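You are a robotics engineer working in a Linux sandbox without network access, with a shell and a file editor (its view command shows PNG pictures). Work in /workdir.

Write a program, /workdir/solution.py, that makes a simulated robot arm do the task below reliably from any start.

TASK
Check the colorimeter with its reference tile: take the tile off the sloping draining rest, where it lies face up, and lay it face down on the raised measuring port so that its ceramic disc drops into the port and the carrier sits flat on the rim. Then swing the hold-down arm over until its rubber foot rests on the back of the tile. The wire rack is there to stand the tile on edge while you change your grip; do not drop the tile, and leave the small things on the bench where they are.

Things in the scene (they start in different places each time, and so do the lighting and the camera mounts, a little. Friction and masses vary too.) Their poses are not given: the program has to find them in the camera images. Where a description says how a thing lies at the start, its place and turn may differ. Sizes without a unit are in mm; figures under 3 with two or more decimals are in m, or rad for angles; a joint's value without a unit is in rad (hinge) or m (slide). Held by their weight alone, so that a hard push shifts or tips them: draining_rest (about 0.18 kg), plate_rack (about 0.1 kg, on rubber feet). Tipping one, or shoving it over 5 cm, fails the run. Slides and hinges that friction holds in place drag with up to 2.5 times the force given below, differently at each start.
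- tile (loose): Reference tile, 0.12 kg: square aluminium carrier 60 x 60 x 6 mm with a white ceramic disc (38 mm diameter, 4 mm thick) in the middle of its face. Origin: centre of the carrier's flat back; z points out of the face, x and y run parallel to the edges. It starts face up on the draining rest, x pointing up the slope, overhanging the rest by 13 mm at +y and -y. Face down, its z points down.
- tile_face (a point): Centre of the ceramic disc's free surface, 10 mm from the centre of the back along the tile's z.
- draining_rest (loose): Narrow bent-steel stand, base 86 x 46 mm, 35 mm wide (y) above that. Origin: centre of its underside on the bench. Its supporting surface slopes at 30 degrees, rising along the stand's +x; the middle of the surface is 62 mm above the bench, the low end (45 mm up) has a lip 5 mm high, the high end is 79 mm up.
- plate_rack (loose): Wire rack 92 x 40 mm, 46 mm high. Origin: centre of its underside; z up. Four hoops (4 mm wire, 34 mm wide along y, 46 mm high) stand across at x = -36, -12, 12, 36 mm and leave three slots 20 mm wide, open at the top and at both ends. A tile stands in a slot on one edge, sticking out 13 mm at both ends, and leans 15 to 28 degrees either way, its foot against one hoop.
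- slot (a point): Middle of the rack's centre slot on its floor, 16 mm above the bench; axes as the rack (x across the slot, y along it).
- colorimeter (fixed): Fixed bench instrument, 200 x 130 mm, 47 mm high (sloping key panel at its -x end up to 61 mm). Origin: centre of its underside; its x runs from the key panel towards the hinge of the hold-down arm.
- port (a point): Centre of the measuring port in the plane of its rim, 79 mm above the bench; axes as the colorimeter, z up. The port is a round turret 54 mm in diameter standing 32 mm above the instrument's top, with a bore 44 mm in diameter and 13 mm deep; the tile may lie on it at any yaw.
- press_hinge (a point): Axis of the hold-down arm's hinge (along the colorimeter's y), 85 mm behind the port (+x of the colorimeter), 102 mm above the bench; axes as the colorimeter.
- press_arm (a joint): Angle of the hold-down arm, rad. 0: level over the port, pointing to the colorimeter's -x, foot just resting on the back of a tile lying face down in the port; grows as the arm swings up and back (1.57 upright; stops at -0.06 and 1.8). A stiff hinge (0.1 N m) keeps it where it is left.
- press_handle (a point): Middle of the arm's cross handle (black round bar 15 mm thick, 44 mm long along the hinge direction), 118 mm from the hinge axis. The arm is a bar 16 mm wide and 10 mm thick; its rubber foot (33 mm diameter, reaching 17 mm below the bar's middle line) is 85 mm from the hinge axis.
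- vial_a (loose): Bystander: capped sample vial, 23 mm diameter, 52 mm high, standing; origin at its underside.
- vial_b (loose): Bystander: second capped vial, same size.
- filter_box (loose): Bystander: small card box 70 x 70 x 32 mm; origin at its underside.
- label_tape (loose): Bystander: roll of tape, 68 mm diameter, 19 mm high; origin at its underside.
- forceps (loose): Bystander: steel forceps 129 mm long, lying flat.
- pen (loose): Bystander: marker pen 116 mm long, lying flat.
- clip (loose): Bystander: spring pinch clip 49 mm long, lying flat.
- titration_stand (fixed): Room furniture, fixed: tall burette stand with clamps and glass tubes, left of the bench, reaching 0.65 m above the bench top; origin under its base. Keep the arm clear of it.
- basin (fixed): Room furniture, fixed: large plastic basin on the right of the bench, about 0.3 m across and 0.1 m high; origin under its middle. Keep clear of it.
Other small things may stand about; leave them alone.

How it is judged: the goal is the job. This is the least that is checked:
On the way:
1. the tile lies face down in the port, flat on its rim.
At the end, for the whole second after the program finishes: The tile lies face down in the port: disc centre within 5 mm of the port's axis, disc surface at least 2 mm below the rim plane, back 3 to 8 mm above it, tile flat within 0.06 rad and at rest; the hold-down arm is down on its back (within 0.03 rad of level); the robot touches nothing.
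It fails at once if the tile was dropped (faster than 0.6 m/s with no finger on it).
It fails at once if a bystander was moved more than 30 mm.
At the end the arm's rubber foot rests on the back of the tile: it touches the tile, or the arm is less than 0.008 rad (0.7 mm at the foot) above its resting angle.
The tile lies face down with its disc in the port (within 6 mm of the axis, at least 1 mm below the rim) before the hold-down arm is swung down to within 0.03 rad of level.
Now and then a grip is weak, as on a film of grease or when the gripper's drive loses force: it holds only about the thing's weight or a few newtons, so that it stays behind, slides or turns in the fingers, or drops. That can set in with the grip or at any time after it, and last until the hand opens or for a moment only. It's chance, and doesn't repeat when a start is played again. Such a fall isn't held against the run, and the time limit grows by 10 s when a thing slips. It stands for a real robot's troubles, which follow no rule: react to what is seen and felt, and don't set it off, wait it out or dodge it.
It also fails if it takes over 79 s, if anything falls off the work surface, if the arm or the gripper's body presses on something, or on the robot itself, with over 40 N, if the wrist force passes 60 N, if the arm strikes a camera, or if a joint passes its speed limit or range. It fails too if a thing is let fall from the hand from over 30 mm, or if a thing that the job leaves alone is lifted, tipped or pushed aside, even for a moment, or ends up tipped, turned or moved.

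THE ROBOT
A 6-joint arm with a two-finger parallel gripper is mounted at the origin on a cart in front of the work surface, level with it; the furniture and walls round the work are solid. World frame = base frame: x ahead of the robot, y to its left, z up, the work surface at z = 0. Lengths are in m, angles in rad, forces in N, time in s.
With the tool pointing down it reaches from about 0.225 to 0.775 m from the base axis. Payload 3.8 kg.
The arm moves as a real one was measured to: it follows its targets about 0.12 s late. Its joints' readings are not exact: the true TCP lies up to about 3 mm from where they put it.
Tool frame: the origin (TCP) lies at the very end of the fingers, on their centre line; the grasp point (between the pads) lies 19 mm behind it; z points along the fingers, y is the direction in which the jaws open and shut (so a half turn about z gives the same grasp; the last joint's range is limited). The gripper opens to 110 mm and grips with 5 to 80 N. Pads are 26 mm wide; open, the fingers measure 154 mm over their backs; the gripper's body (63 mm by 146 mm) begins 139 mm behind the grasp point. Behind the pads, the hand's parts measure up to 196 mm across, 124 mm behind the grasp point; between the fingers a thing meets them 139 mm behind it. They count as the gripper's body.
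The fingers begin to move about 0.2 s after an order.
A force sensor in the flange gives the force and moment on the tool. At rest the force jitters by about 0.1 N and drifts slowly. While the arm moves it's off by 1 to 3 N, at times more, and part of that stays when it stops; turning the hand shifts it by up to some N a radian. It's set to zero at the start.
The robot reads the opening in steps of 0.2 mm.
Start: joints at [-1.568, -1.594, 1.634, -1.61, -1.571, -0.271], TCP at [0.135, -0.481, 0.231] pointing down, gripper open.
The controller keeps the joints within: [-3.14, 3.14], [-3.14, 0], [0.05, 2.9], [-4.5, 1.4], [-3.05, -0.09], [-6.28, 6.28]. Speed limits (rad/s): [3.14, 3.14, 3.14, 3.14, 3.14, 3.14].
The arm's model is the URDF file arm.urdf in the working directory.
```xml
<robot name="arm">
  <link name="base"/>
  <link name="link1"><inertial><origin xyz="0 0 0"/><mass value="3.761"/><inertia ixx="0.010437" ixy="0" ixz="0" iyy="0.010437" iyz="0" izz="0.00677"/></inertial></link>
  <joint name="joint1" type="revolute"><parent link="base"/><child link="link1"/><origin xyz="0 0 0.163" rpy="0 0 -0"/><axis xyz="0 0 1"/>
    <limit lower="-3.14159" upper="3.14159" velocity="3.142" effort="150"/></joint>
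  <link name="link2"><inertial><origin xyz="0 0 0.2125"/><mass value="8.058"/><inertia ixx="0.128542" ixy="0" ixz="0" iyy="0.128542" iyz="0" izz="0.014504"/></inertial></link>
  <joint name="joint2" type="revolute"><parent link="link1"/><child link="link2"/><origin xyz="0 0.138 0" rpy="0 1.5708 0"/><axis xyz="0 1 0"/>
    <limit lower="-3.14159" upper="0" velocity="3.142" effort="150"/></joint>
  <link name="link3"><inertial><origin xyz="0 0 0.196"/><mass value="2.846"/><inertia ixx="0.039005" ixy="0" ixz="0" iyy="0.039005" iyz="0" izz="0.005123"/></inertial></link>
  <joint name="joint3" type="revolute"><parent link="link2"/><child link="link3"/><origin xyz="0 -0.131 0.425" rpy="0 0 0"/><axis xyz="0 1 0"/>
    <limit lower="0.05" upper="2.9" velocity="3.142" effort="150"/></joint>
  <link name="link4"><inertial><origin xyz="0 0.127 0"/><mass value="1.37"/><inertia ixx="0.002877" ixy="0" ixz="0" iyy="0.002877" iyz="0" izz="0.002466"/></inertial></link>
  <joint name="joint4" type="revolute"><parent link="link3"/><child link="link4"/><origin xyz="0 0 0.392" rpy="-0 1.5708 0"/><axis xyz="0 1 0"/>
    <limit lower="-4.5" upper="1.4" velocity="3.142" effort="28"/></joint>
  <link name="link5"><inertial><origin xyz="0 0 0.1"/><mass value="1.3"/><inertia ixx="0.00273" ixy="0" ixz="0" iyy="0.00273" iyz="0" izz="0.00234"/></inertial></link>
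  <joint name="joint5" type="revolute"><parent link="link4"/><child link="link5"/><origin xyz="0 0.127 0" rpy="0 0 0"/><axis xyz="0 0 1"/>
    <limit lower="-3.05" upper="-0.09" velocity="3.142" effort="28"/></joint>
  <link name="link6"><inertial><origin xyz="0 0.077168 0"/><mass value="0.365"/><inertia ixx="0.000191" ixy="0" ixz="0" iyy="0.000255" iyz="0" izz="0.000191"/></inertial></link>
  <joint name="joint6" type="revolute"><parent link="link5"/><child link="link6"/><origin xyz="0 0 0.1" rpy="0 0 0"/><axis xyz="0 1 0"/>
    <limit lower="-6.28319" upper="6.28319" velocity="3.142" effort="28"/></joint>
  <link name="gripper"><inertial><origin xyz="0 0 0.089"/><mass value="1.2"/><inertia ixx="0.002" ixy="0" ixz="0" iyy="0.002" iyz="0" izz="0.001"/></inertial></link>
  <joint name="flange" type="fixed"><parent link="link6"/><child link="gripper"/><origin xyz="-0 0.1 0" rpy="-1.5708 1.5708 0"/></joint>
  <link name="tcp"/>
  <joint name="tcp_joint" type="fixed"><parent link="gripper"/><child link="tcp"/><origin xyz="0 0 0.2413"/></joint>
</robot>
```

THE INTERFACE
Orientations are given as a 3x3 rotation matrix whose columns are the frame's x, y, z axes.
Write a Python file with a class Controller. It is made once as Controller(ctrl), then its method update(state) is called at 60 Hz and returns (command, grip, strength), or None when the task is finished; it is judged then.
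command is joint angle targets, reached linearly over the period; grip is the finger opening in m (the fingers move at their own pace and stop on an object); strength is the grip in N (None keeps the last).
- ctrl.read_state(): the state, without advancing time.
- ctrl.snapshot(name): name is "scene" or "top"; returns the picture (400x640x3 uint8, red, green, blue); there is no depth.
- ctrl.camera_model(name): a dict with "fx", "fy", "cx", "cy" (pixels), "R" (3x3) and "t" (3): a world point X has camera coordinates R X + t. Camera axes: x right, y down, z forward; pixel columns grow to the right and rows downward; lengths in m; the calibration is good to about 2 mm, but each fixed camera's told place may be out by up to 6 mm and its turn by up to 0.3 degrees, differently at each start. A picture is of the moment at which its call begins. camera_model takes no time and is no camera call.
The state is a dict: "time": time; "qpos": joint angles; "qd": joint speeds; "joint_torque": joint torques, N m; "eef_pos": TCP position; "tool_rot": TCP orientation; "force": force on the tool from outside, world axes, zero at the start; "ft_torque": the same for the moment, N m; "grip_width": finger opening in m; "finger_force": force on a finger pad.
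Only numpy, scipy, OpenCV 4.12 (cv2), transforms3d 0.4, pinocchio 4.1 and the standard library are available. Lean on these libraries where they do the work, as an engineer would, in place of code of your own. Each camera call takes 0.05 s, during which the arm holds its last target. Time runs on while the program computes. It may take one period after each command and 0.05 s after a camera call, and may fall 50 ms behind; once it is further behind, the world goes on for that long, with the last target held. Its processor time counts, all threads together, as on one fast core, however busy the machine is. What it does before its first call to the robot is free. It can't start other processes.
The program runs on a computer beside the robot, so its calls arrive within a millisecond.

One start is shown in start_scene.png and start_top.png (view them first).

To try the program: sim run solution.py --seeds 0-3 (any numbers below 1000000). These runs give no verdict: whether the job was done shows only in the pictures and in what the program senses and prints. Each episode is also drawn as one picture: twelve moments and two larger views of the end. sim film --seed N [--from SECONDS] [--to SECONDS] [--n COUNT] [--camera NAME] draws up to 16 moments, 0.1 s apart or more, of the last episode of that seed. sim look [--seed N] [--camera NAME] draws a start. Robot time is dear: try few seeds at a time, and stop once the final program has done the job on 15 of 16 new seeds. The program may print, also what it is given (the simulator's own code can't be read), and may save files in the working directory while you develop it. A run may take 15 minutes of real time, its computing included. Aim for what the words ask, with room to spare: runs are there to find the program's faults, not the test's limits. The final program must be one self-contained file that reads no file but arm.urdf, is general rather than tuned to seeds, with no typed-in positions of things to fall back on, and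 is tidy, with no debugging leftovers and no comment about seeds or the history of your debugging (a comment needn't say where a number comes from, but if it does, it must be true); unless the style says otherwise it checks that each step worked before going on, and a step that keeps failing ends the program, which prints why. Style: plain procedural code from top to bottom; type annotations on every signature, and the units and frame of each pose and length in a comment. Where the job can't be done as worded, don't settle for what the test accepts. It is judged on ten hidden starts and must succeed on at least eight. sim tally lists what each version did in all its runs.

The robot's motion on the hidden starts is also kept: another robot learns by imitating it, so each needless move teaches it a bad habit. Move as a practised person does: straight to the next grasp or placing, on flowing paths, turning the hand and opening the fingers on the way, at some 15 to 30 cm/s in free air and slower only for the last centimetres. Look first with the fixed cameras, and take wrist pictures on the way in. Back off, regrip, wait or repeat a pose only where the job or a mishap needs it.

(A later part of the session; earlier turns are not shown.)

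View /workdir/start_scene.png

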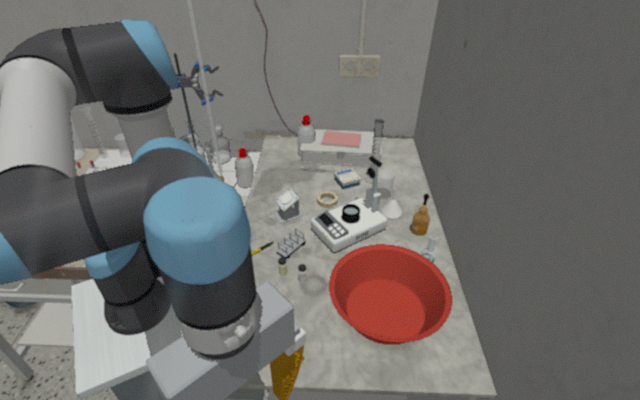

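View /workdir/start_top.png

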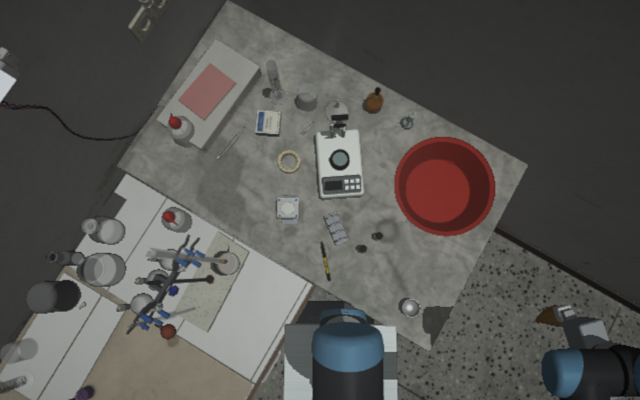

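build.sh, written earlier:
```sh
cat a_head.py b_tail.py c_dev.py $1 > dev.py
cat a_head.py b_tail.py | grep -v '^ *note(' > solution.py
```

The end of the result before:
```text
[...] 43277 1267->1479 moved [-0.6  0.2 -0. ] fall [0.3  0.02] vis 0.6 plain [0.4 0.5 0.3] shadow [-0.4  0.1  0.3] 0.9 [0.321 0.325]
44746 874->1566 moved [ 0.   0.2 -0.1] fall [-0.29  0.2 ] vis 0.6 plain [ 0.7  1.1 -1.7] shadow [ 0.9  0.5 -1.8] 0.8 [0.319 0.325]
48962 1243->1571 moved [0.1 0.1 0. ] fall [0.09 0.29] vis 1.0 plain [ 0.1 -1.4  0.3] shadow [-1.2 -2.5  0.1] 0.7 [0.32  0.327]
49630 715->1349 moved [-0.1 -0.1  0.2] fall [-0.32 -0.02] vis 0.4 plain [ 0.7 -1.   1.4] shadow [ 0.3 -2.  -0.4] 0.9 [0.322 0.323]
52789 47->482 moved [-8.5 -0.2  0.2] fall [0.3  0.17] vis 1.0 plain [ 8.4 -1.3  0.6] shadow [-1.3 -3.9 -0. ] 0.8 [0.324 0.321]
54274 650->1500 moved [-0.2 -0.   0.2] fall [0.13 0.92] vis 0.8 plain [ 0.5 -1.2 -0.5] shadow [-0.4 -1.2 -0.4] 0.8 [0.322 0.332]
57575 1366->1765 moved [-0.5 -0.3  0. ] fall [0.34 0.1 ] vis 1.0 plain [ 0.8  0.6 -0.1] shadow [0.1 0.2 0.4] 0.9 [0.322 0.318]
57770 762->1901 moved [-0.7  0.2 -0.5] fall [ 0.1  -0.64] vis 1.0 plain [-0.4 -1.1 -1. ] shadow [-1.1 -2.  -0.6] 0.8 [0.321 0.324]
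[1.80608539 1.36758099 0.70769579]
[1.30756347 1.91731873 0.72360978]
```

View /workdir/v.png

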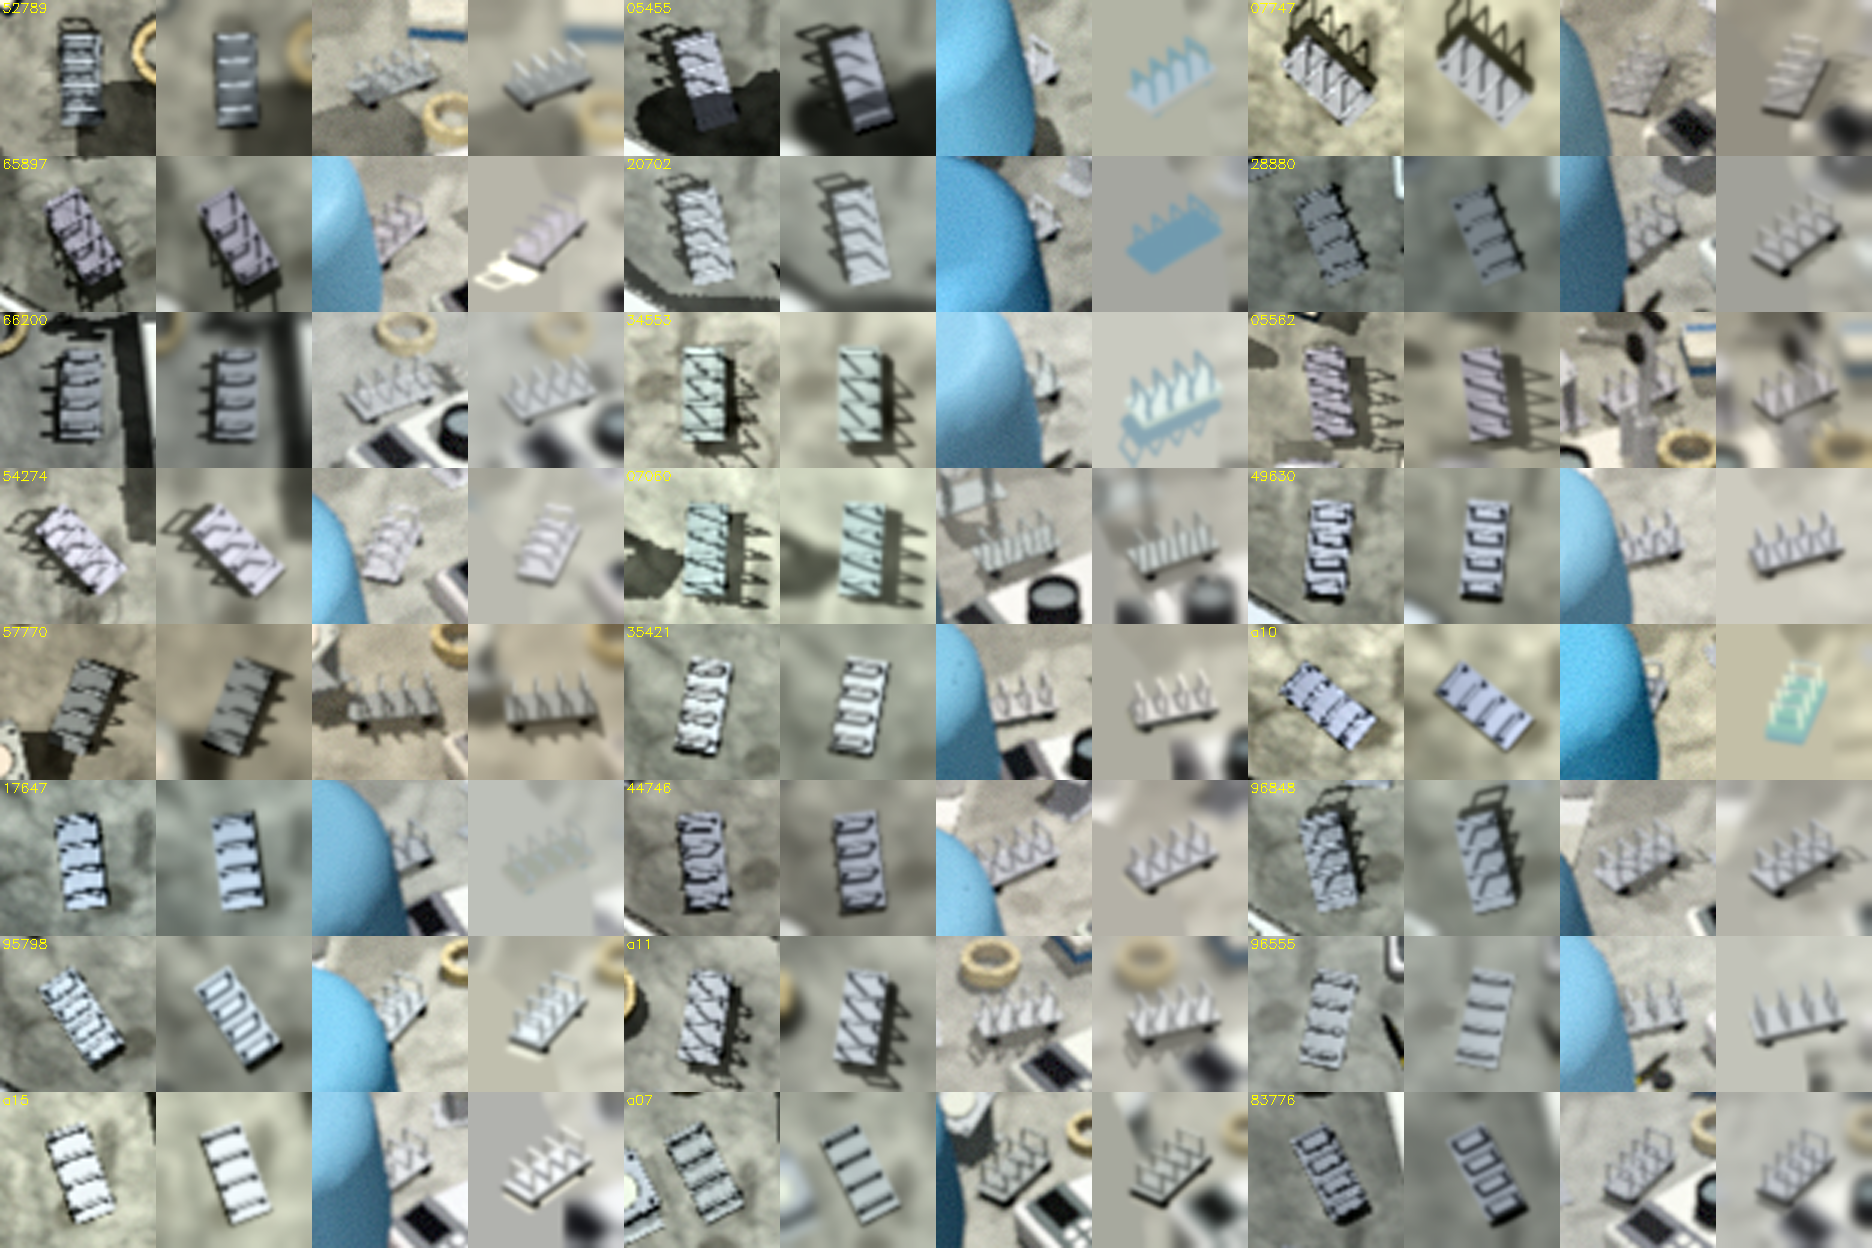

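```bash
cd /workdir && wc -l a_head.py b_tail.py c_dev.py && cat a_head.py
```

```bash
cd /workdir && head -c 29000 b_tail.py
```

```bash
cd /workdir && tail -c +29001 b_tail.py; cat c_dev.py build.sh summ.py
```

```text
  814 a_head.py
  700 b_tail.py
   26 c_dev.py
 1540 total
"""Lay the reference tile face down on the colorimeter's port and swing the hold-down arm onto it.

The tile is always held by two opposite edges, so it is turned over by pitching the hand: part of
the way from the draining rest to the rack, and the rest of the way, after a regrip, to the port.
Things are located by fitting drawn models to the pictures of the two fixed cameras, which are
calibrated against the robot's orange fingers on the way to the first grasp.

Units: metres, radians, seconds, newtons, pixels. Frame: the world (robot base) unless stated.
A Pose is (x, y, z, yaw, pitch): a place, a turn about the world's z and then about the own y.
  hand: origin at the grasp point, jaws along y, fingers along -z (straight down at pitch 0).
  tile: origin in the middle of the carrier, face along +z (face up at pitch 0, down at -pi).
"""
from __future__ import annotations

import itertools
import time
from dataclasses import dataclass, field
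from typing import Any, Callable, Generator, Iterable, NamedTuple, Sequence

import cv2
import numpy as np
import pinocchio as pin
from scipy.optimize import least_squares
from scipy.spatial.transform import Rotation

Array = np.ndarray
Pose = np.ndarray
Camera = dict[str, Any]
Parts = list[tuple[Array, int]]        # convex solids, far to near: (corners, colour label)
Shape = Callable[[Array, Array], Parts]  # (parameters, the camera's place) -> what it sees
Window = tuple[int, int, int, int]     # left, top, width, height in pixels
Command = tuple[Array, float, float]   # joint targets, finger opening, grip force
Steps = Generator[Command, None, Any]  # runs the robot, one command per period
Work = Generator[None, None, Any]      # a computation that can be spread over many periods

cv2.setNumThreads(1)
ROBOT = pin.buildModelFromUrdf("arm.urdf")
ROBOT_DATA = ROBOT.createData()
TCP = ROBOT.getFrameId("tcp")
PERIOD = 1 / 60

# Sizes (m) and angles (rad) of the things.
TIP = 0.019             # from the grasp point to the finger tips
TILE_WIDTH = 0.060
SCREW = 0.024           # the tile's four screws, from its middle along x and y
REST_SLOPE = np.radians(30)
SLOT_FLOOR = 0.016
PORT_HEIGHT = 0.079
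BASIN_HEIGHT = 0.1
HANDLE_RADIUS = 0.118   # from the hinge to the handle


class Failure(Exception):
    """The job cannot go on; the message says why."""


class Mishap(Exception):
    """A step went wrong in a way that another try may put right; the message says how."""


# ---------------------------------------------------------------------------------- geometry

def frame(x: float = 0.0, y: float = 0.0, z: float = 0.0, yaw: float = 0.0, pitch: float = 0.0,
          roll: float = 0.0) -> Array:
    """The 4x4 transform of a pose."""
    transform = np.eye(4)
    transform[:3, :3] = pin.rpy.rpyToMatrix(float(roll), float(pitch), float(yaw))
    transform[:3, 3] = x, y, z
    return transform


def apply(transform: Array, points: Any) -> Array:
    return np.asarray(points) @ transform[:3, :3].T + transform[:3, 3]


def raised(pose: Pose, height: float) -> Pose:
    return pose + (0, 0, height, 0, 0)


def nearest_turn(angle: float, to: float, period: float = 2 * np.pi) -> float:
    return angle + period * round((to - angle) / period)


def box(xs: Sequence[float], ys: Sequence[float], zs: Sequence[float]) -> Array:
    return np.array(list(itertools.product(xs, ys, zs)), float)


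def cylinder(radius: float, zs: Sequence[float], x: float = 0.0, y: float = 0.0,
             sides: int = 24) -> Array:
    angles = np.arange(sides) * 2 * np.pi / sides
    return np.array([(x + radius * np.cos(a), y + radius * np.sin(a), z) for z in zs for a in angles])


def cross_bar(radius: float, half_length: float, x: float, z: float) -> Array:
    """A round bar along y."""
    return cylinder(radius, (-half_length, half_length), x, z, 8)[:, [0, 2, 1]]


def project(camera: Camera, points: Any) -> Array:
    local = np.asarray(points) @ camera["R"].T + camera["t"]
    return local[..., :2] / local[..., 2:] * (camera["fx"], camera["fy"]) + (camera["cx"], camera["cy"])


def eye_of(camera: Camera) -> Array:
    return -camera["R"].T @ camera["t"]


def camera_matrix(camera: Camera) -> Array:
    lens = np.array([[camera["fx"], 0, camera["cx"]], [0, camera["fy"], camera["cy"]], [0, 0, 1]])
    return lens @ np.c_[camera["R"], camera["t"]]


def at_height(camera: Camera, pixel: Array, z: float) -> Array:
    """The point at height z that is seen at the pixel."""
    ray, eye = np.linalg.solve(camera_matrix(camera)[:, :3], np.r_[pixel, 1]), eye_of(camera)
    return eye + ray * (z - eye[2]) / ray[2]


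# -------------------------------------------------------------------------------- kinematics

HAND_TO_TCP = frame(z=-TIP, pitch=np.pi)
# The links as round bars: joint number, both ends in that joint's frame (m), radius (m).
LINKS = [(1, (0, 0, -0.16), (0, 0, 0.02), 0.065), (2, (0, 0, 0), (0, 0, 0.425), 0.06),
         (3, (0, 0.13, 0), (0, 0, 0), 0.062), (3, (0, 0, 0), (0, 0, 0.392), 0.046),
         (4, (0, -0.02, 0), (0, 0.127, 0), 0.043), (5, (0, 0, -0.025), (0, 0, 0.1), 0.043),
         (6, (0, -0.025, 0), (0, 0.09, 0), 0.043)]
LINK_BALLS = [np.linspace(a, b, 10) for _, a, b, _ in LINKS]
LINK_RADII = np.repeat([radius for *_, radius in LINKS], 10)


def hand_frame(q: Array) -> Array:
    pin.framesForwardKinematics(ROBOT, ROBOT_DATA, q)
    return ROBOT_DATA.oMf[TCP].homogeneous @ np.linalg.inv(HAND_TO_TCP)


def link_balls(q: Array) -> Array:
    """Centres of the balls (radii LINK_RADII) that cover the arm."""
    pin.forwardKinematics(ROBOT, ROBOT_DATA, q)
    return np.vstack([apply(ROBOT_DATA.oMi[link[0]].homogeneous, balls)
                      for link, balls in zip(LINKS, LINK_BALLS)])


def solve_joints(hand: Pose, q: Array) -> Array | None:
    """The joint angles near q that give the hand this pose, or None if there are none."""
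    goal = frame(*hand) @ HAND_TO_TCP
    for _ in range(40):
        jacobian = pin.computeFrameJacobian(ROBOT, ROBOT_DATA, q, TCP, pin.LOCAL_WORLD_ALIGNED)
        now = pin.updateFramePlacement(ROBOT, ROBOT_DATA, TCP)
        error = np.concatenate([goal[:3, 3] - now.translation, pin.log3(goal[:3, :3] @ now.rotation.T)])
        if np.abs(error).max() < 1e-5:
            inside = (q > ROBOT.lowerPositionLimit + 0.04) & (q < ROBOT.upperPositionLimit - 0.04)
            return q if inside.all() else None
        step = np.linalg.solve(jacobian.T @ jacobian + 1e-6 * np.eye(6), jacobian.T @ error)
        q = q + step * min(1.0, 0.4 / np.abs(step).max())
    return None


# ------------------------------------------------------------------------ models of the things
# Corners are in the frame of the thing (m). Label 0 is the background.

TILE_EDGES = (-TILE_WIDTH / 2, TILE_WIDTH / 2)
TILE_BODY = box(TILE_EDGES, TILE_EDGES, (-0.003, 0.003))
TILE_DISC = cylinder(0.019, (0.003, 0.007))
TILE_SCREWS = box((-SCREW, SCREW), (-SCREW, SCREW), (0.0035,))
TILE_FROM_FACE = ([(TILE_BODY, 1), (TILE_BODY[1::2], 2)]
                  + [(cylinder(0.0022, (z,), x, y, 8), 3) for x, y, z in TILE_SCREWS]
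                  + [(TILE_DISC, 4), (TILE_DISC[24:], 5)])
TILE_FROM_BACK = ([(TILE_DISC, 4), (TILE_BODY, 1), (TILE_BODY[::2], 2)]
                  + [(cylinder(0.0022, (-z,), x, y, 8), 3) for x, y, z in TILE_SCREWS])

REST_BASE = box((-0.043, 0.043), (-0.023, 0.023), (0, 0.003))
REST = [(REST_BASE, 7), (REST_BASE[1::2], 6)]
REST_WALLS = [(box((-0.029, -0.026), (-0.0175, 0.0175), (0.003, 0.044)), 7),
              (box((0.027, 0.030), (-0.0175, 0.0175), (0.003, 0.076)), 8)]
REST_LIP = [(box((-0.034, -0.031), (-0.0175, 0.0175), (-0.005, 0.001)), 1)]  # in the tile's frame

HOOPS = (-0.036, -0.012, 0.012, 0.036)
RACK_PLATE = box((-0.046, 0.046), (-0.02, 0.02), (0.007, SLOT_FLOOR))
WIRES = np.array([ends for x in HOOPS for ends in  # both ends of each straight piece
                  ([(x, -0.015, SLOT_FLOOR), (x, -0.015, 0.044)], [(x, 0.015, SLOT_FLOOR), (x, 0.015, 0.044)],
                   [(x, -0.015, 0.044), (x, 0.015, 0.044)])])
WIRE_SPREAD = 0.0018 * np.vstack([np.eye(3), -np.eye(3)])
RACK_FLOOR = ([(cylinder(0.006, (0, 0.007), x, y, 8), 1) for x in (-0.034, 0.034) for y in (-0.012, 0.012)]
              + [(RACK_PLATE, 2), (RACK_PLATE[1::2], 3)])
RACK_HOOPS = ([((wire[:, None] + WIRE_SPREAD).reshape(-1, 3), 4) for wire in WIRES]
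              + [(box((x - 0.001, x + 0.001), (-0.015, 0.015), (0.0455,)), 5) for x in HOOPS])

TURRET = cylinder(0.027, (-0.032, 0))
BORE = cylinder(0.022, (0,))[:, :2].astype(np.float32)
PORT_TO_HINGE = frame(0.085, 0, 0.023)
PRESS_ARM = [(box((-HANDLE_RADIUS, 0), (-0.008, 0.008), (-0.005, 0.005)), 1),
             (cylinder(0.0165, (-0.017, -0.009), -0.085), 2),
             (cross_bar(0.0075, 0.022, -HANDLE_RADIUS, 0), 2)]

# A finger, y counted outward from its pad, in the hand's frame.
FINGER_PROFILE = [(0.0014, -0.0175), (0.0163, 0.009), (0.0278, 0.039), (0.038, 0.069),
                  (0.0387, 0.1008), (0, 0.1008), (0, -0.0175)]
FINGER = np.array([(x, y, z) for x in (-0.012, 0.012) for y, z in FINGER_PROFILE])
FINGER_ROOT = box((-0.012, 0.012), (0, 0.011), (0.099, 0.120))
FINGER_HOLDER = box((-0.0135, 0.0135), (0.011, 0.042), (0.1008, 0.127))
GRIPPER_BODY = box((-0.035, 0.035), (-0.076, 0.076), (0.138, 0.226))


def placed(transform: Array, parts: Parts) -> Parts:
    return [(apply(transform, corners), label) for corners, label in parts]


def relabelled(parts: Parts, by: int = 5) -> Parts:
    """The parts with labels that differ from the tile's."""
    return [(corners, label + by) for corners, label in parts]


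def tile_parts(tile: Array, eye: Array) -> Parts:
    return placed(tile, TILE_FROM_FACE if tile[:3, 2] @ (eye - tile[:3, 3]) > 0 else TILE_FROM_BACK)


def tile_on_rest(rest: Array) -> Pose:
    """The tile's pose on the draining rest that stands at (x, y, yaw)."""
    middle = apply(frame(rest[0], rest[1], 0.062, rest[2], -REST_SLOPE), (0, 0, 0.003))
    return np.r_[middle, rest[2], -REST_SLOPE]


def rest_shape(rest: Array, eye: Array) -> Parts:
    base, tile = frame(rest[0], rest[1], 0, rest[2]), frame(*tile_on_rest(rest))
    walls = REST_WALLS if base[:3, 0] @ (eye - base[:3, 3]) > 0 else REST_WALLS[::-1]
    return placed(base, REST + walls) + placed(tile, REST_LIP) + tile_parts(tile, eye)


def rack_shape(rack: Array, eye: Array) -> Parts:
    return placed(frame(rack[0], rack[1], 0, rack[2]), RACK_FLOOR + RACK_HOOPS)


def shadowed_rack_shape(x: Array, eye: Array) -> Parts:
    """The rack at x[:3] with its shadows, which fall x[3:] (world x, y) aside per unit of height."""
    rack = frame(x[0], x[1], 0, x[2])
    fall = np.r_[x[3:] @ rack[:2, :2], -1.0]
    on_bench = [(corners + corners[:, 2:] * fall, 6) for corners, _ in [(RACK_PLATE, 0), *RACK_HOOPS[:len(WIRES)]]]
    on_plate = []
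    for wire in WIRES:
        ends = np.round(((wire + (wire[:, 2:] - SLOT_FLOOR) * fall)[:, :2] + (0.045, 0.019)) * 1e4).astype(int).tolist()
        hits, *ends = cv2.clipLine((0, 0, 900, 380), *ends)
        if hits:
            ends = np.c_[np.array(ends) / 1e4 - (0.045, 0.019), [SLOT_FLOOR] * 2]
            on_plate.append(((ends[:, None] + WIRE_SPREAD * (1, 1, 0)).reshape(-1, 3), 7))
    return placed(rack, on_bench + RACK_FLOOR + on_plate + RACK_HOOPS)


def port_shape(port: Array, eye: Array) -> Parts:
    """The black turret at (x, y, ...), with the part of its window that shows down the bore."""
    middle = np.array([port[0], port[1], PORT_HEIGHT])
    parallax = np.float32((eye - middle)[:2] / (eye - middle)[2] * 0.0105)
    glass = cv2.intersectConvexConvex(BORE * 1000, (BORE + parallax) * 1000)[1].reshape(-1, 2) / 1000
    return placed(frame(*middle), [(TURRET, 1), (TURRET[24:], 2), (np.pad(glass, ((0, 0), (0, 1))), 3)])


def press_frame(port: Array, angle: float) -> Array:
    """The hold-down arm's frame (origin on the hinge, arm along -x) for a port at (x, y, yaw)."""
    return frame(port[0], port[1], PORT_HEIGHT, port[2]) @ PORT_TO_HINGE @ frame(pitch=angle)


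def hand_parts(hand: Array, opening: float, eye: Array, between: Parts) -> Parts:
    """Both fingers (labels 6 to 8) and what lies between them."""
    local = hand[:3, :3].T @ (eye - hand[:3, 3])
    fingers = []
    for side in (-1, 1) if local[1] > 0 else (1, -1):
        parts = [(FINGER_ROOT, 6), (FINGER, 6), (FINGER[7:] if local[0] > 0 else FINGER[:7], 7)]
        parts.insert(3 if local[2] > 0.1 else 1, (FINGER_HOLDER, 0))
        if side * local[1] < opening / 2:
            parts.append((FINGER[[5, 6, 12, 13]], 8))
        fingers.append(placed(hand @ np.diag([1, side, 1, 1]) @ frame(y=opening / 2), parts))
    return fingers[0] + between + fingers[1]


# ------------------------------------------------------------------ fitting models to pictures

SUPERSAMPLING = 4
OPTICS = {"top": {"blur": 0.7, "noise": 1.0}, "scene": {"blur": 0.8, "noise": 2.5}}  # pixels, grey levels
# Brightness and two colour differences. Shadows spoil the first far more than the other two.
OPPONENT = np.float32(np.array([[1, 1, 1], [1, 0, -1], [1, -2, 1]]).T / np.sqrt([3, 2, 6]))


class View(NamedTuple):
    camera: Camera
    image: Array    # rows x columns x channels, float
    clear: Array    # 1 where the arm does not hide the view, else 0
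    q: Array        # joint readings at the moment of the picture
    opening: float  # finger opening at that moment


class Fit(NamedTuple):
    x: Array         # the shape's parameters
    evidence: float  # how much better the model explains the pictures than a smooth background


def evidence_of(found: Fit) -> float:
    return found.evidence


def clear_of_arm(camera: Camera, q: Array, size: tuple[int, int]) -> Array:
    mask = np.ones(size, np.uint8)
    balls = link_balls(q)
    radii = camera["fx"] * (LINK_RADII + 0.004) / (balls @ camera["R"][2] + camera["t"][2])
    for pixel, radius in zip(project(camera, balls).astype(int).tolist(), radii):
        cv2.circle(mask, pixel, int(radius), 0, -1)
    body = project(camera, apply(hand_frame(q), GRIPPER_BODY)).astype(np.int32)
    return cv2.fillConvexPoly(mask, cv2.convexHull(body), 0).astype(np.float32)


def window_round(view: View, points: Array, margin: int = 6) -> Window:
    pixels, size = project(view.camera, points).astype(int), np.array(view.clear.shape[::-1])
    low = np.clip(pixels.min(0) - margin, 0, size - 10)
    high = np.clip(pixels.max(0) + margin + 1, low + 8, size)
    return (*low.tolist(), *(high - low).tolist())


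def cut(image: Array, window: Window) -> Array:
    left, top, width, height = window
    return image[top:top + height, left:left + width]


def pixels_of(view: View, window: Window) -> Array:
    image = cut(view.image, window)
    return image @ OPPONENT if image.shape[2] == 3 else image


def draw(camera: Camera, parts: Parts, window: Window, labels: Sequence[int]) -> Array:
    """For each pixel of the window, the share that each label covers."""
    left, top, width, height = window
< truncated lines 333-571 >
...es((5, 5))), 0, 0.3))
    colour = on_grid(top, np.log(top.image + 10), SLOT_FLOOR)
    colour -= np.median(colour[allowed], axis=0)
    grey = colour.mean(2)
    unlike = np.minimum(5 * np.linalg.norm(colour - grey[..., None], axis=2) + np.maximum(grey, 0), 0.4)
    stripes = on_grid(top, stripes, 0.03)

    def score(yaw: float) -> Array:
        x, y = np.abs(stencil(28, yaw))
        plate = (x < 0.047) & (y < 0.021)
        hoops = np.exp(-((np.abs(x - 0.024) - 0.012) / 0.005) ** 2) * (y < 0.019)
        return correlate(stripes, hoops + 0.25 * plate) + 0.7 * correlate(unlike, plate)

    starts = peaks(score, np.radians(np.arange(-90, 90, 7.5)), allowed, 3)
    found = best_fit(views, rack_shape, starts, PLANAR_STEP, PLANAR_SPREAD)
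    note("rack", found, np.argmin([np.linalg.norm(s[:2]-found.x[:2]) for s in starts]), min(np.linalg.norm(s[:2]-found.x[:2]) for s in starts))
    return np.r_[found.x[:2], nearest_turn(found.x[2], 0.0, np.pi)]


def refit_rack(views: Sequence[View], rack: Array) -> Work:
    """The rack's (x, y, yaw) fitted closely, shadows and all, from a rough one; views[0] is from the top."""
    around = cylinder(0.075, (0.01,), *rack[:2])
    falls = [(0.0, 0.0)] + [(r * np.cos(a), r * np.sin(a)) for r in (0.3, 0.6, 0.9, 1.3)
                            for a in np.linspace(0, 2 * np.pi, 6 + int(14 * r), endpoint=False)]
    misfits = yield from rank(views[:1], shadowed_rack_shape, [np.r_[rack, fall] for fall in falls], around)
    along = np.array([np.cos(rack[2]), np.sin(rack[2]), 0])
    starts = [np.r_[rack + shift * along, falls[i]] for i in np.argsort(misfits)[:2] for shift in (-0.006, -0.003, 0, 0.003, 0.006)]
    misfits = yield from rank(views, shadowed_rack_shape, starts, around)
    return (yield from fit(views, shadowed_rack_shape, starts[misfits.argmin()], (*PLANAR_STEP, 0.04, 0.04),
                           (*PLANAR_SPREAD, 0.3, 0.3), 4))


def find_stand(top: View, scene: View) -> Array | None:
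    """The place (x, y) of the titration stand's nearest tube, from its blue clamps high above the bench."""
    clamps = []
    for view, reach in ((top, (11, 11)), (scene, (37, 13))):  # pixels over which a clamp's four tips spread
        red, green, blue = view.image.transpose(2, 0, 1)
        tips = np.uint8((blue > 1.5 * red) & (blue > 1.2 * green) & (blue > red + 25) & (view.clear > 0))
        tips = cv2.morphologyEx(tips, cv2.MORPH_OPEN, np.ones((2, 2)), anchor=(1, 1))
        _, _, stats, centres = cv2.connectedComponentsWithStats(cv2.dilate(tips, np.ones(reach)))
        clamps.append(centres[1:][stats[1:, cv2.CC_STAT_AREA] < 2500])
    places = []
    for above, aside in itertools.product(*clamps):
        point = cv2.triangulatePoints(camera_matrix(top.camera), camera_matrix(scene.camera), above, aside).ravel()
        point = point[:3] / point[3]
        if 0.3 < point[2] < 0.65 and np.linalg.norm(project(top.camera, point) - above) < 5:
            places.append(point[:2])
    return max(places, key=lambda place: place[0], default=None)


def find_basin(top: View) -> Array | None:
    """The (x, y, radius) of the red basin's rim."""
    red, green, blue = top.image.transpose(2, 0, 1)
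    reds = on_grid(top, np.uint8((red > 1.7 * green) & (red > 1.7 * blue)), BASIN_HEIGHT)
    outlines, _ = cv2.findContours(reds, cv2.RETR_EXTERNAL, cv2.CHAIN_APPROX_SIMPLE)
    if not outlines:
        return None
    (column, row), radius = cv2.minEnclosingCircle(max(outlines, key=cv2.contourArea))
    return np.array([GRID_X[0] + column * CELL, GRID_Y[0] + row * CELL, radius * CELL])


def orange(view: View) -> View:
    """Red minus blue: the fingers stand out in it, and shadows hardly show."""
    return view._replace(image=view.image[..., :1] - view.image[..., 2:])


def find_fingers(view: View) -> Work:
    """The pixel at which the grasp point really appears, or None if the fingers are hidden."""
    hand, view = hand_frame(view.q), orange(view)
    across = view.camera["R"][:2]

    def shape(x: Array, eye: Array) -> Parts:
        return hand_parts(frame(*(x @ across)) @ hand, view.opening, eye, [])

    parts = shape(np.zeros(2), eye_of(view.camera))
    left, top, width, height = window = window_round(view, np.vstack([corners for corners, _ in parts]), 12)
    pattern = (1 - draw(view.camera, parts, window, (0, 6))[..., 0]) * cut(view.clear, window)
    match = cv2.matchTemplate(np.clip(cut(view.image, window), 0, 70), pattern[8:-8, 8:-8], cv2.TM_CCOEFF_NORMED)
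    pixel_size = (view.camera["R"][2] @ hand[:3, 3] + view.camera["t"][2]) / view.camera["fx"]
    start = (np.array(cv2.minMaxLoc(match)[3]) - 8) * pixel_size
    found = yield from fit([view], shape, start, (0.001, 0.001), (0.005, 0.005), 5)
    note("fingers", found)
    return project(view.camera, hand[:3, 3] + found.x @ across) if found.evidence > 200 else None


def seen_from_hand(view: View) -> View:
    """The same picture, with its camera given in the frame of the hand."""
    hand, camera = hand_frame(view.q), view.camera
    return view._replace(camera=dict(camera, R=camera["R"] @ hand[:3, :3], t=camera["R"] @ hand[:3, 3] + camera["t"]))


def find_held_tile(views: Sequence[View], held: Pose, offset: Array, doubtful: bool) -> Work:
    """The tile's pose in the hand's frame, and the true hand's offset (world) from the joints' one.

    The expected pose is only refined, unless it is in doubt or the pictures speak against it:
    then all the ways in which the tile may have slid and turned between the pads are tried.
    """
    turn, opening = hand_frame(views[0].q)[:3, :3], views[0].opening
    views = [seen_from_hand(view) for view in views]

    def fingers(x: Array, eye: Array) -> Parts:
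        return hand_parts(frame(*x), opening, eye, [(apply(frame(*x) @ frame(*held), TILE_BODY), 0)])

    shift = (yield from fit([orange(view) for view in views], fingers, offset @ turn, [0.001] * 3, [0.0005] * 3, 2)).x
    hand = frame(*shift)

    def both(x: Array, eye: Array) -> Parts:  # x: the tile's x, z and pitch in the hand's frame
        return hand_parts(hand, opening, eye, tile_parts(hand @ frame(x[0], 0, x[1], 0, x[2]), eye))

    def refine(start: Array, spread: tuple[float, float, float]) -> Work:
        return fit(views, both, start, (0.001, 0.001, 0.04), spread, 4,
                   focus=apply(hand @ frame(start[0], 0, start[1], 0, start[2]), TILE_BODY),
                   without=lambda _, eye: hand_parts(hand, opening, eye, []))

    expected, around = held[[0, 2, 4]], cross_bar(0.045, 0.03, held[0], held[2]) + shift
    found = yield from refine(expected, (0.001, 0.001, 0.012))
    nudges = [(0, 0, 0), (0, 0, 0.4), (0, 0, -0.4), (0.008, 0, 0), (-0.008, 0, 0), (0, 0.008, 0)]
    nudges += [(x * depth, -depth, 0) for depth in (0.007, 0.014) for x in (-0.7, -0.25, 0.25, 0.7)]
    misfits = yield from rank(views, both, found.x + nudges, around)
    note("nudges", found, misfits[1:].min() - misfits[0])
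    if doubtful or misfits[1:].min() - misfits[0] < 0.05 * found.evidence - 8:
        slides = [(x, z) for x in np.arange(-3, 4) * 0.007 for z in np.arange(-4, 3) * 0.007 if np.hypot(x, z) < 0.029]
        guesses = expected + [(x, z, pitch) for x, z in slides for pitch in np.arange(-3, 4) * 0.28]
        around = cross_bar(0.056, 0.03, held[0], held[2] - 0.006) + shift
        misfits = yield from rank(views, both, guesses, around)
        rivals = [found]
        for guess in guesses[np.argsort(misfits)[:4]]:
            rivals.append((yield from refine(guess, (0.004, 0.004, 0.1))))
        misfits = yield from rank(views, both, [rival.x for rival in rivals], around)
        note("rivals", misfits - misfits[0], rivals[misfits.argmin()].x - expected, rivals[misfits.argmin()].evidence)
        if misfits.min() < misfits[0] - 70 and rivals[misfits.argmin()].evidence > 170:
            found = rivals[misfits.argmin()]
    return np.array([found.x[0], 0, found.x[1], 0, found.x[2]]), turn @ shift


def is_seated(views: Sequence[View], port: Array, tile: Pose) -> Work:
    """Whether the tile, let go at this pose, lies centred on the port, so with its disc in the bore."""
    def shape(x: Array, eye: Array) -> Parts:  # x: the tile's x, y and yaw
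        lying = frame(x[0], x[1], PORT_HEIGHT + 0.003, x[2], np.pi)
        return relabelled(port_shape(port, eye)) + tile_parts(lying, eye)

    starts = tile[[0, 1, 3]] + np.pad(list(itertools.product((0, -0.006, 0.006), repeat=2)), ((0, 0), (0, 1)))
    misfits = yield from rank(views, shape, starts, cylinder(0.047, (PORT_HEIGHT,), *port[:2]))
    found = yield from fit(views, shape, starts[misfits.argmin()], PLANAR_STEP, (0.004, 0.004, 0.1), 5,
                           without=lambda _, eye: port_shape(port, eye))
    note("seated", found.x[:2] - port[:2], found.evidence)
    return found.evidence > 100 and np.linalg.norm(found.x[:2] - port[:2]) < 0.0033


def fit_loose_tile(views: Sequence[View], scenery: Parts, start: Array, spread: Sequence[float], rounds: int) -> Fit:
    """Fit (x, y, z, yaw, pitch, roll) of the tile among the scenery."""
    at = frame(*start)
    near = [part for part in scenery if np.linalg.norm(part[0].mean(0) - start[:3]) < 0.075]
    heights = [(corners - start[:3]) @ at[:3, 2] for corners, _ in near]

    def shape(x: Array, eye: Array) -> Parts:
        side = np.sign(at[:3, 2] @ (eye - start[:3]))
        in_front = [(side * height).min() > 0.002 for height in heights]
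        return ([part for part, front in zip(near, in_front) if not front] + tile_parts(frame(*x), eye)
                + [part for part, front in zip(near, in_front) if front])

    return finish(fit(views, shape, start, [0.001] * 3 + [0.04] * 3, spread, rounds,
                      focus=apply(at, TILE_BODY), without=lambda *_: near))


def screws_missing(tile: Array, top: View, dots: Array) -> int:
    """How many screws of a tile with this frame should show in the top picture but have no dot there."""
    upper = TILE_SCREWS * (1, 1, np.sign(tile[2, 2]))
    spots = [(column - 1, row - 1, 3, 3) for column, row in np.round(project(top.camera, apply(tile, upper))).astype(int)]
    return sum(cut(top.clear, spot).all() and cut(dots, spot).max(initial=0) < 0.04 for spot in spots)


def find_supported_tile(views: Sequence[View], poses: list[Pose], scenery: Parts) -> list[Fit]:
    """Fits for the likeliest of the poses in which something holds the tile; views[-2] is from the top."""
    spread, dots = (0.002, 0.002, 0.0005, 0.02, 0.03, 0.005), dark_dots(views[-2])
    trials = sorted((fit_loose_tile(views, scenery, np.r_[pose, 0], spread, 0) for pose in poses), key=evidence_of)
    fits = [fit_loose_tile(views, scenery, trial.x, spread, 4) for trial in trials[-3:]]
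    note("supported", fits)
    return [found for found in fits  # the screws of a tile on its edge do not show from above
            if abs(np.cos(found.x[4])) < 0.6 or screws_missing(frame(*found.x), views[-2], dots) <= 1]


def find_fallen_tile(views: Sequence[View], before: Sequence[View], allowed: Array, scenery: Parts) -> list[Fit]:
    """Fits at the allowed places where four new dots show from the top.

    views are top, scene, top, ... in turn; before are the top and scene pictures from the start.
    """
    spread, top, fits = (0.005, 0.005, 0.004, 0.2, 0.15, 0.1), views[-2], []
    dots = (dark_dots(top) - cv2.dilate(dark_dots(before[0]), np.ones((3, 3)))) * top.clear
    unhidden = top._replace(clear=np.ones_like(top.clear))
    earlier = [then._replace(clear=then.clear * now.clear) for now, then in zip(views, itertools.cycle(before))]
    for tilt in (0.0, 0.5, 0.85):
        middle = 0.005 + 0.03 * np.sin(tilt)
        score = screw_score(top, dots, lambda yaw: apply(frame(0, 0, middle, yaw, tilt), TILE_SCREWS))
        for x, y, yaw in peaks(score, np.radians(np.arange(0, 180 if tilt else 90, 6)), allowed, 2):
            if screws_missing(frame(x, y, middle, yaw, tilt), unhidden, dots) > 1:
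                continue
            pixel = project(top.camera, (x, y, middle))
            starts = [np.r_[at_height(top.camera, pixel, middle + support), yaw, pitch + face, 0]
                      for support in (0, 0.02, 0.045, PORT_HEIGHT) for pitch in {tilt, -tilt} for face in (0, np.pi)]
            best = max((fit_loose_tile(views, scenery, start, spread, 0) for start in starts), key=evidence_of)
            if any(np.linalg.norm(found.x[:3] - best.x[:3]) < 0.02 and found.evidence > 2 * best.evidence for found in fits):
                continue
            best = fit_loose_tile(views, scenery, best.x, spread, 5)
            other = fit_loose_tile(views, scenery, best.x + (0, 0, 0, 0, 0, np.pi), spread, 3)
            note("faces", best, other)
            # A face has more labels to paint with than a back, so it must win clearly.
            best = max(best, other, key=lambda side: side.evidence * (0.93 if frame(*side.x)[2, 2] > 0 else 1))
            old = max(0.0, fit_loose_tile(earlier, scenery, best.x, spread, 0).evidence)
            if screws_missing(frame(*best.x), unhidden, dots) <= 1:
                fits.append(Fit(best.x, best.evidence - old))
    return fits


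def without_fingers(view: View, offset: Array) -> View:
    """The view with the fingers, too, marked as hiding it."""
    clear = view.clear.copy()
    for corners, _ in hand_parts(frame(*offset) @ hand_frame(view.q), view.opening, eye_of(view.camera), []):
        outline = cv2.convexHull(np.round(project(view.camera, corners)).astype(np.int32))
        cv2.polylines(cv2.fillConvexPoly(clear, outline, 0), [outline], True, 0, 2)
    return view._replace(clear=clear)


def calibrate(told: dict[str, Camera], port_pixels: dict[str, Array], hand_pixels: dict[str, Array],
              hand: Array) -> tuple[dict[str, Camera], Array]:
    """Shift and turn the cameras so that both agree on the port and on the grasp point `hand`.

    Returns the cameras, and the offset of the true grasp point from the one that the joints give.
    """
    def cameras_for(x: Array) -> dict[str, Camera]:
        cameras = {}
        for (name, camera), (shift, turn) in zip(told.items(), x[:12].reshape(2, 2, 3)):
            rotation = Rotation.from_rotvec(turn).as_matrix() @ camera["R"]
            cameras[name] = dict(camera, R=rotation, t=-rotation @ (eye_of(camera) + shift))
        return cameras

    def residuals(scaled: Array) -> Array:
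        x = scaled * spread
        cameras = cameras_for(x)
        errors = [project(cameras[name], port + np.r_[x[15:], 0]) - pixel for name, pixel in port_pixels.items()]
        errors += [project(cameras[name], hand + x[12:15]) - pixel for name, pixel in hand_pixels.items()]
        return np.r_[np.ravel(errors) / 0.2, scaled]

    port = at_height(told["top"], port_pixels["top"], PORT_HEIGHT)
    spread = np.repeat([0.003, 0.0025, 0.003, 0.0025, 0.0015, 0.05], 3)[:17]
    x = least_squares(residuals, np.zeros(17), method="lm", max_nfev=60).x * spread
    return cameras_for(x), x[12:15]
```

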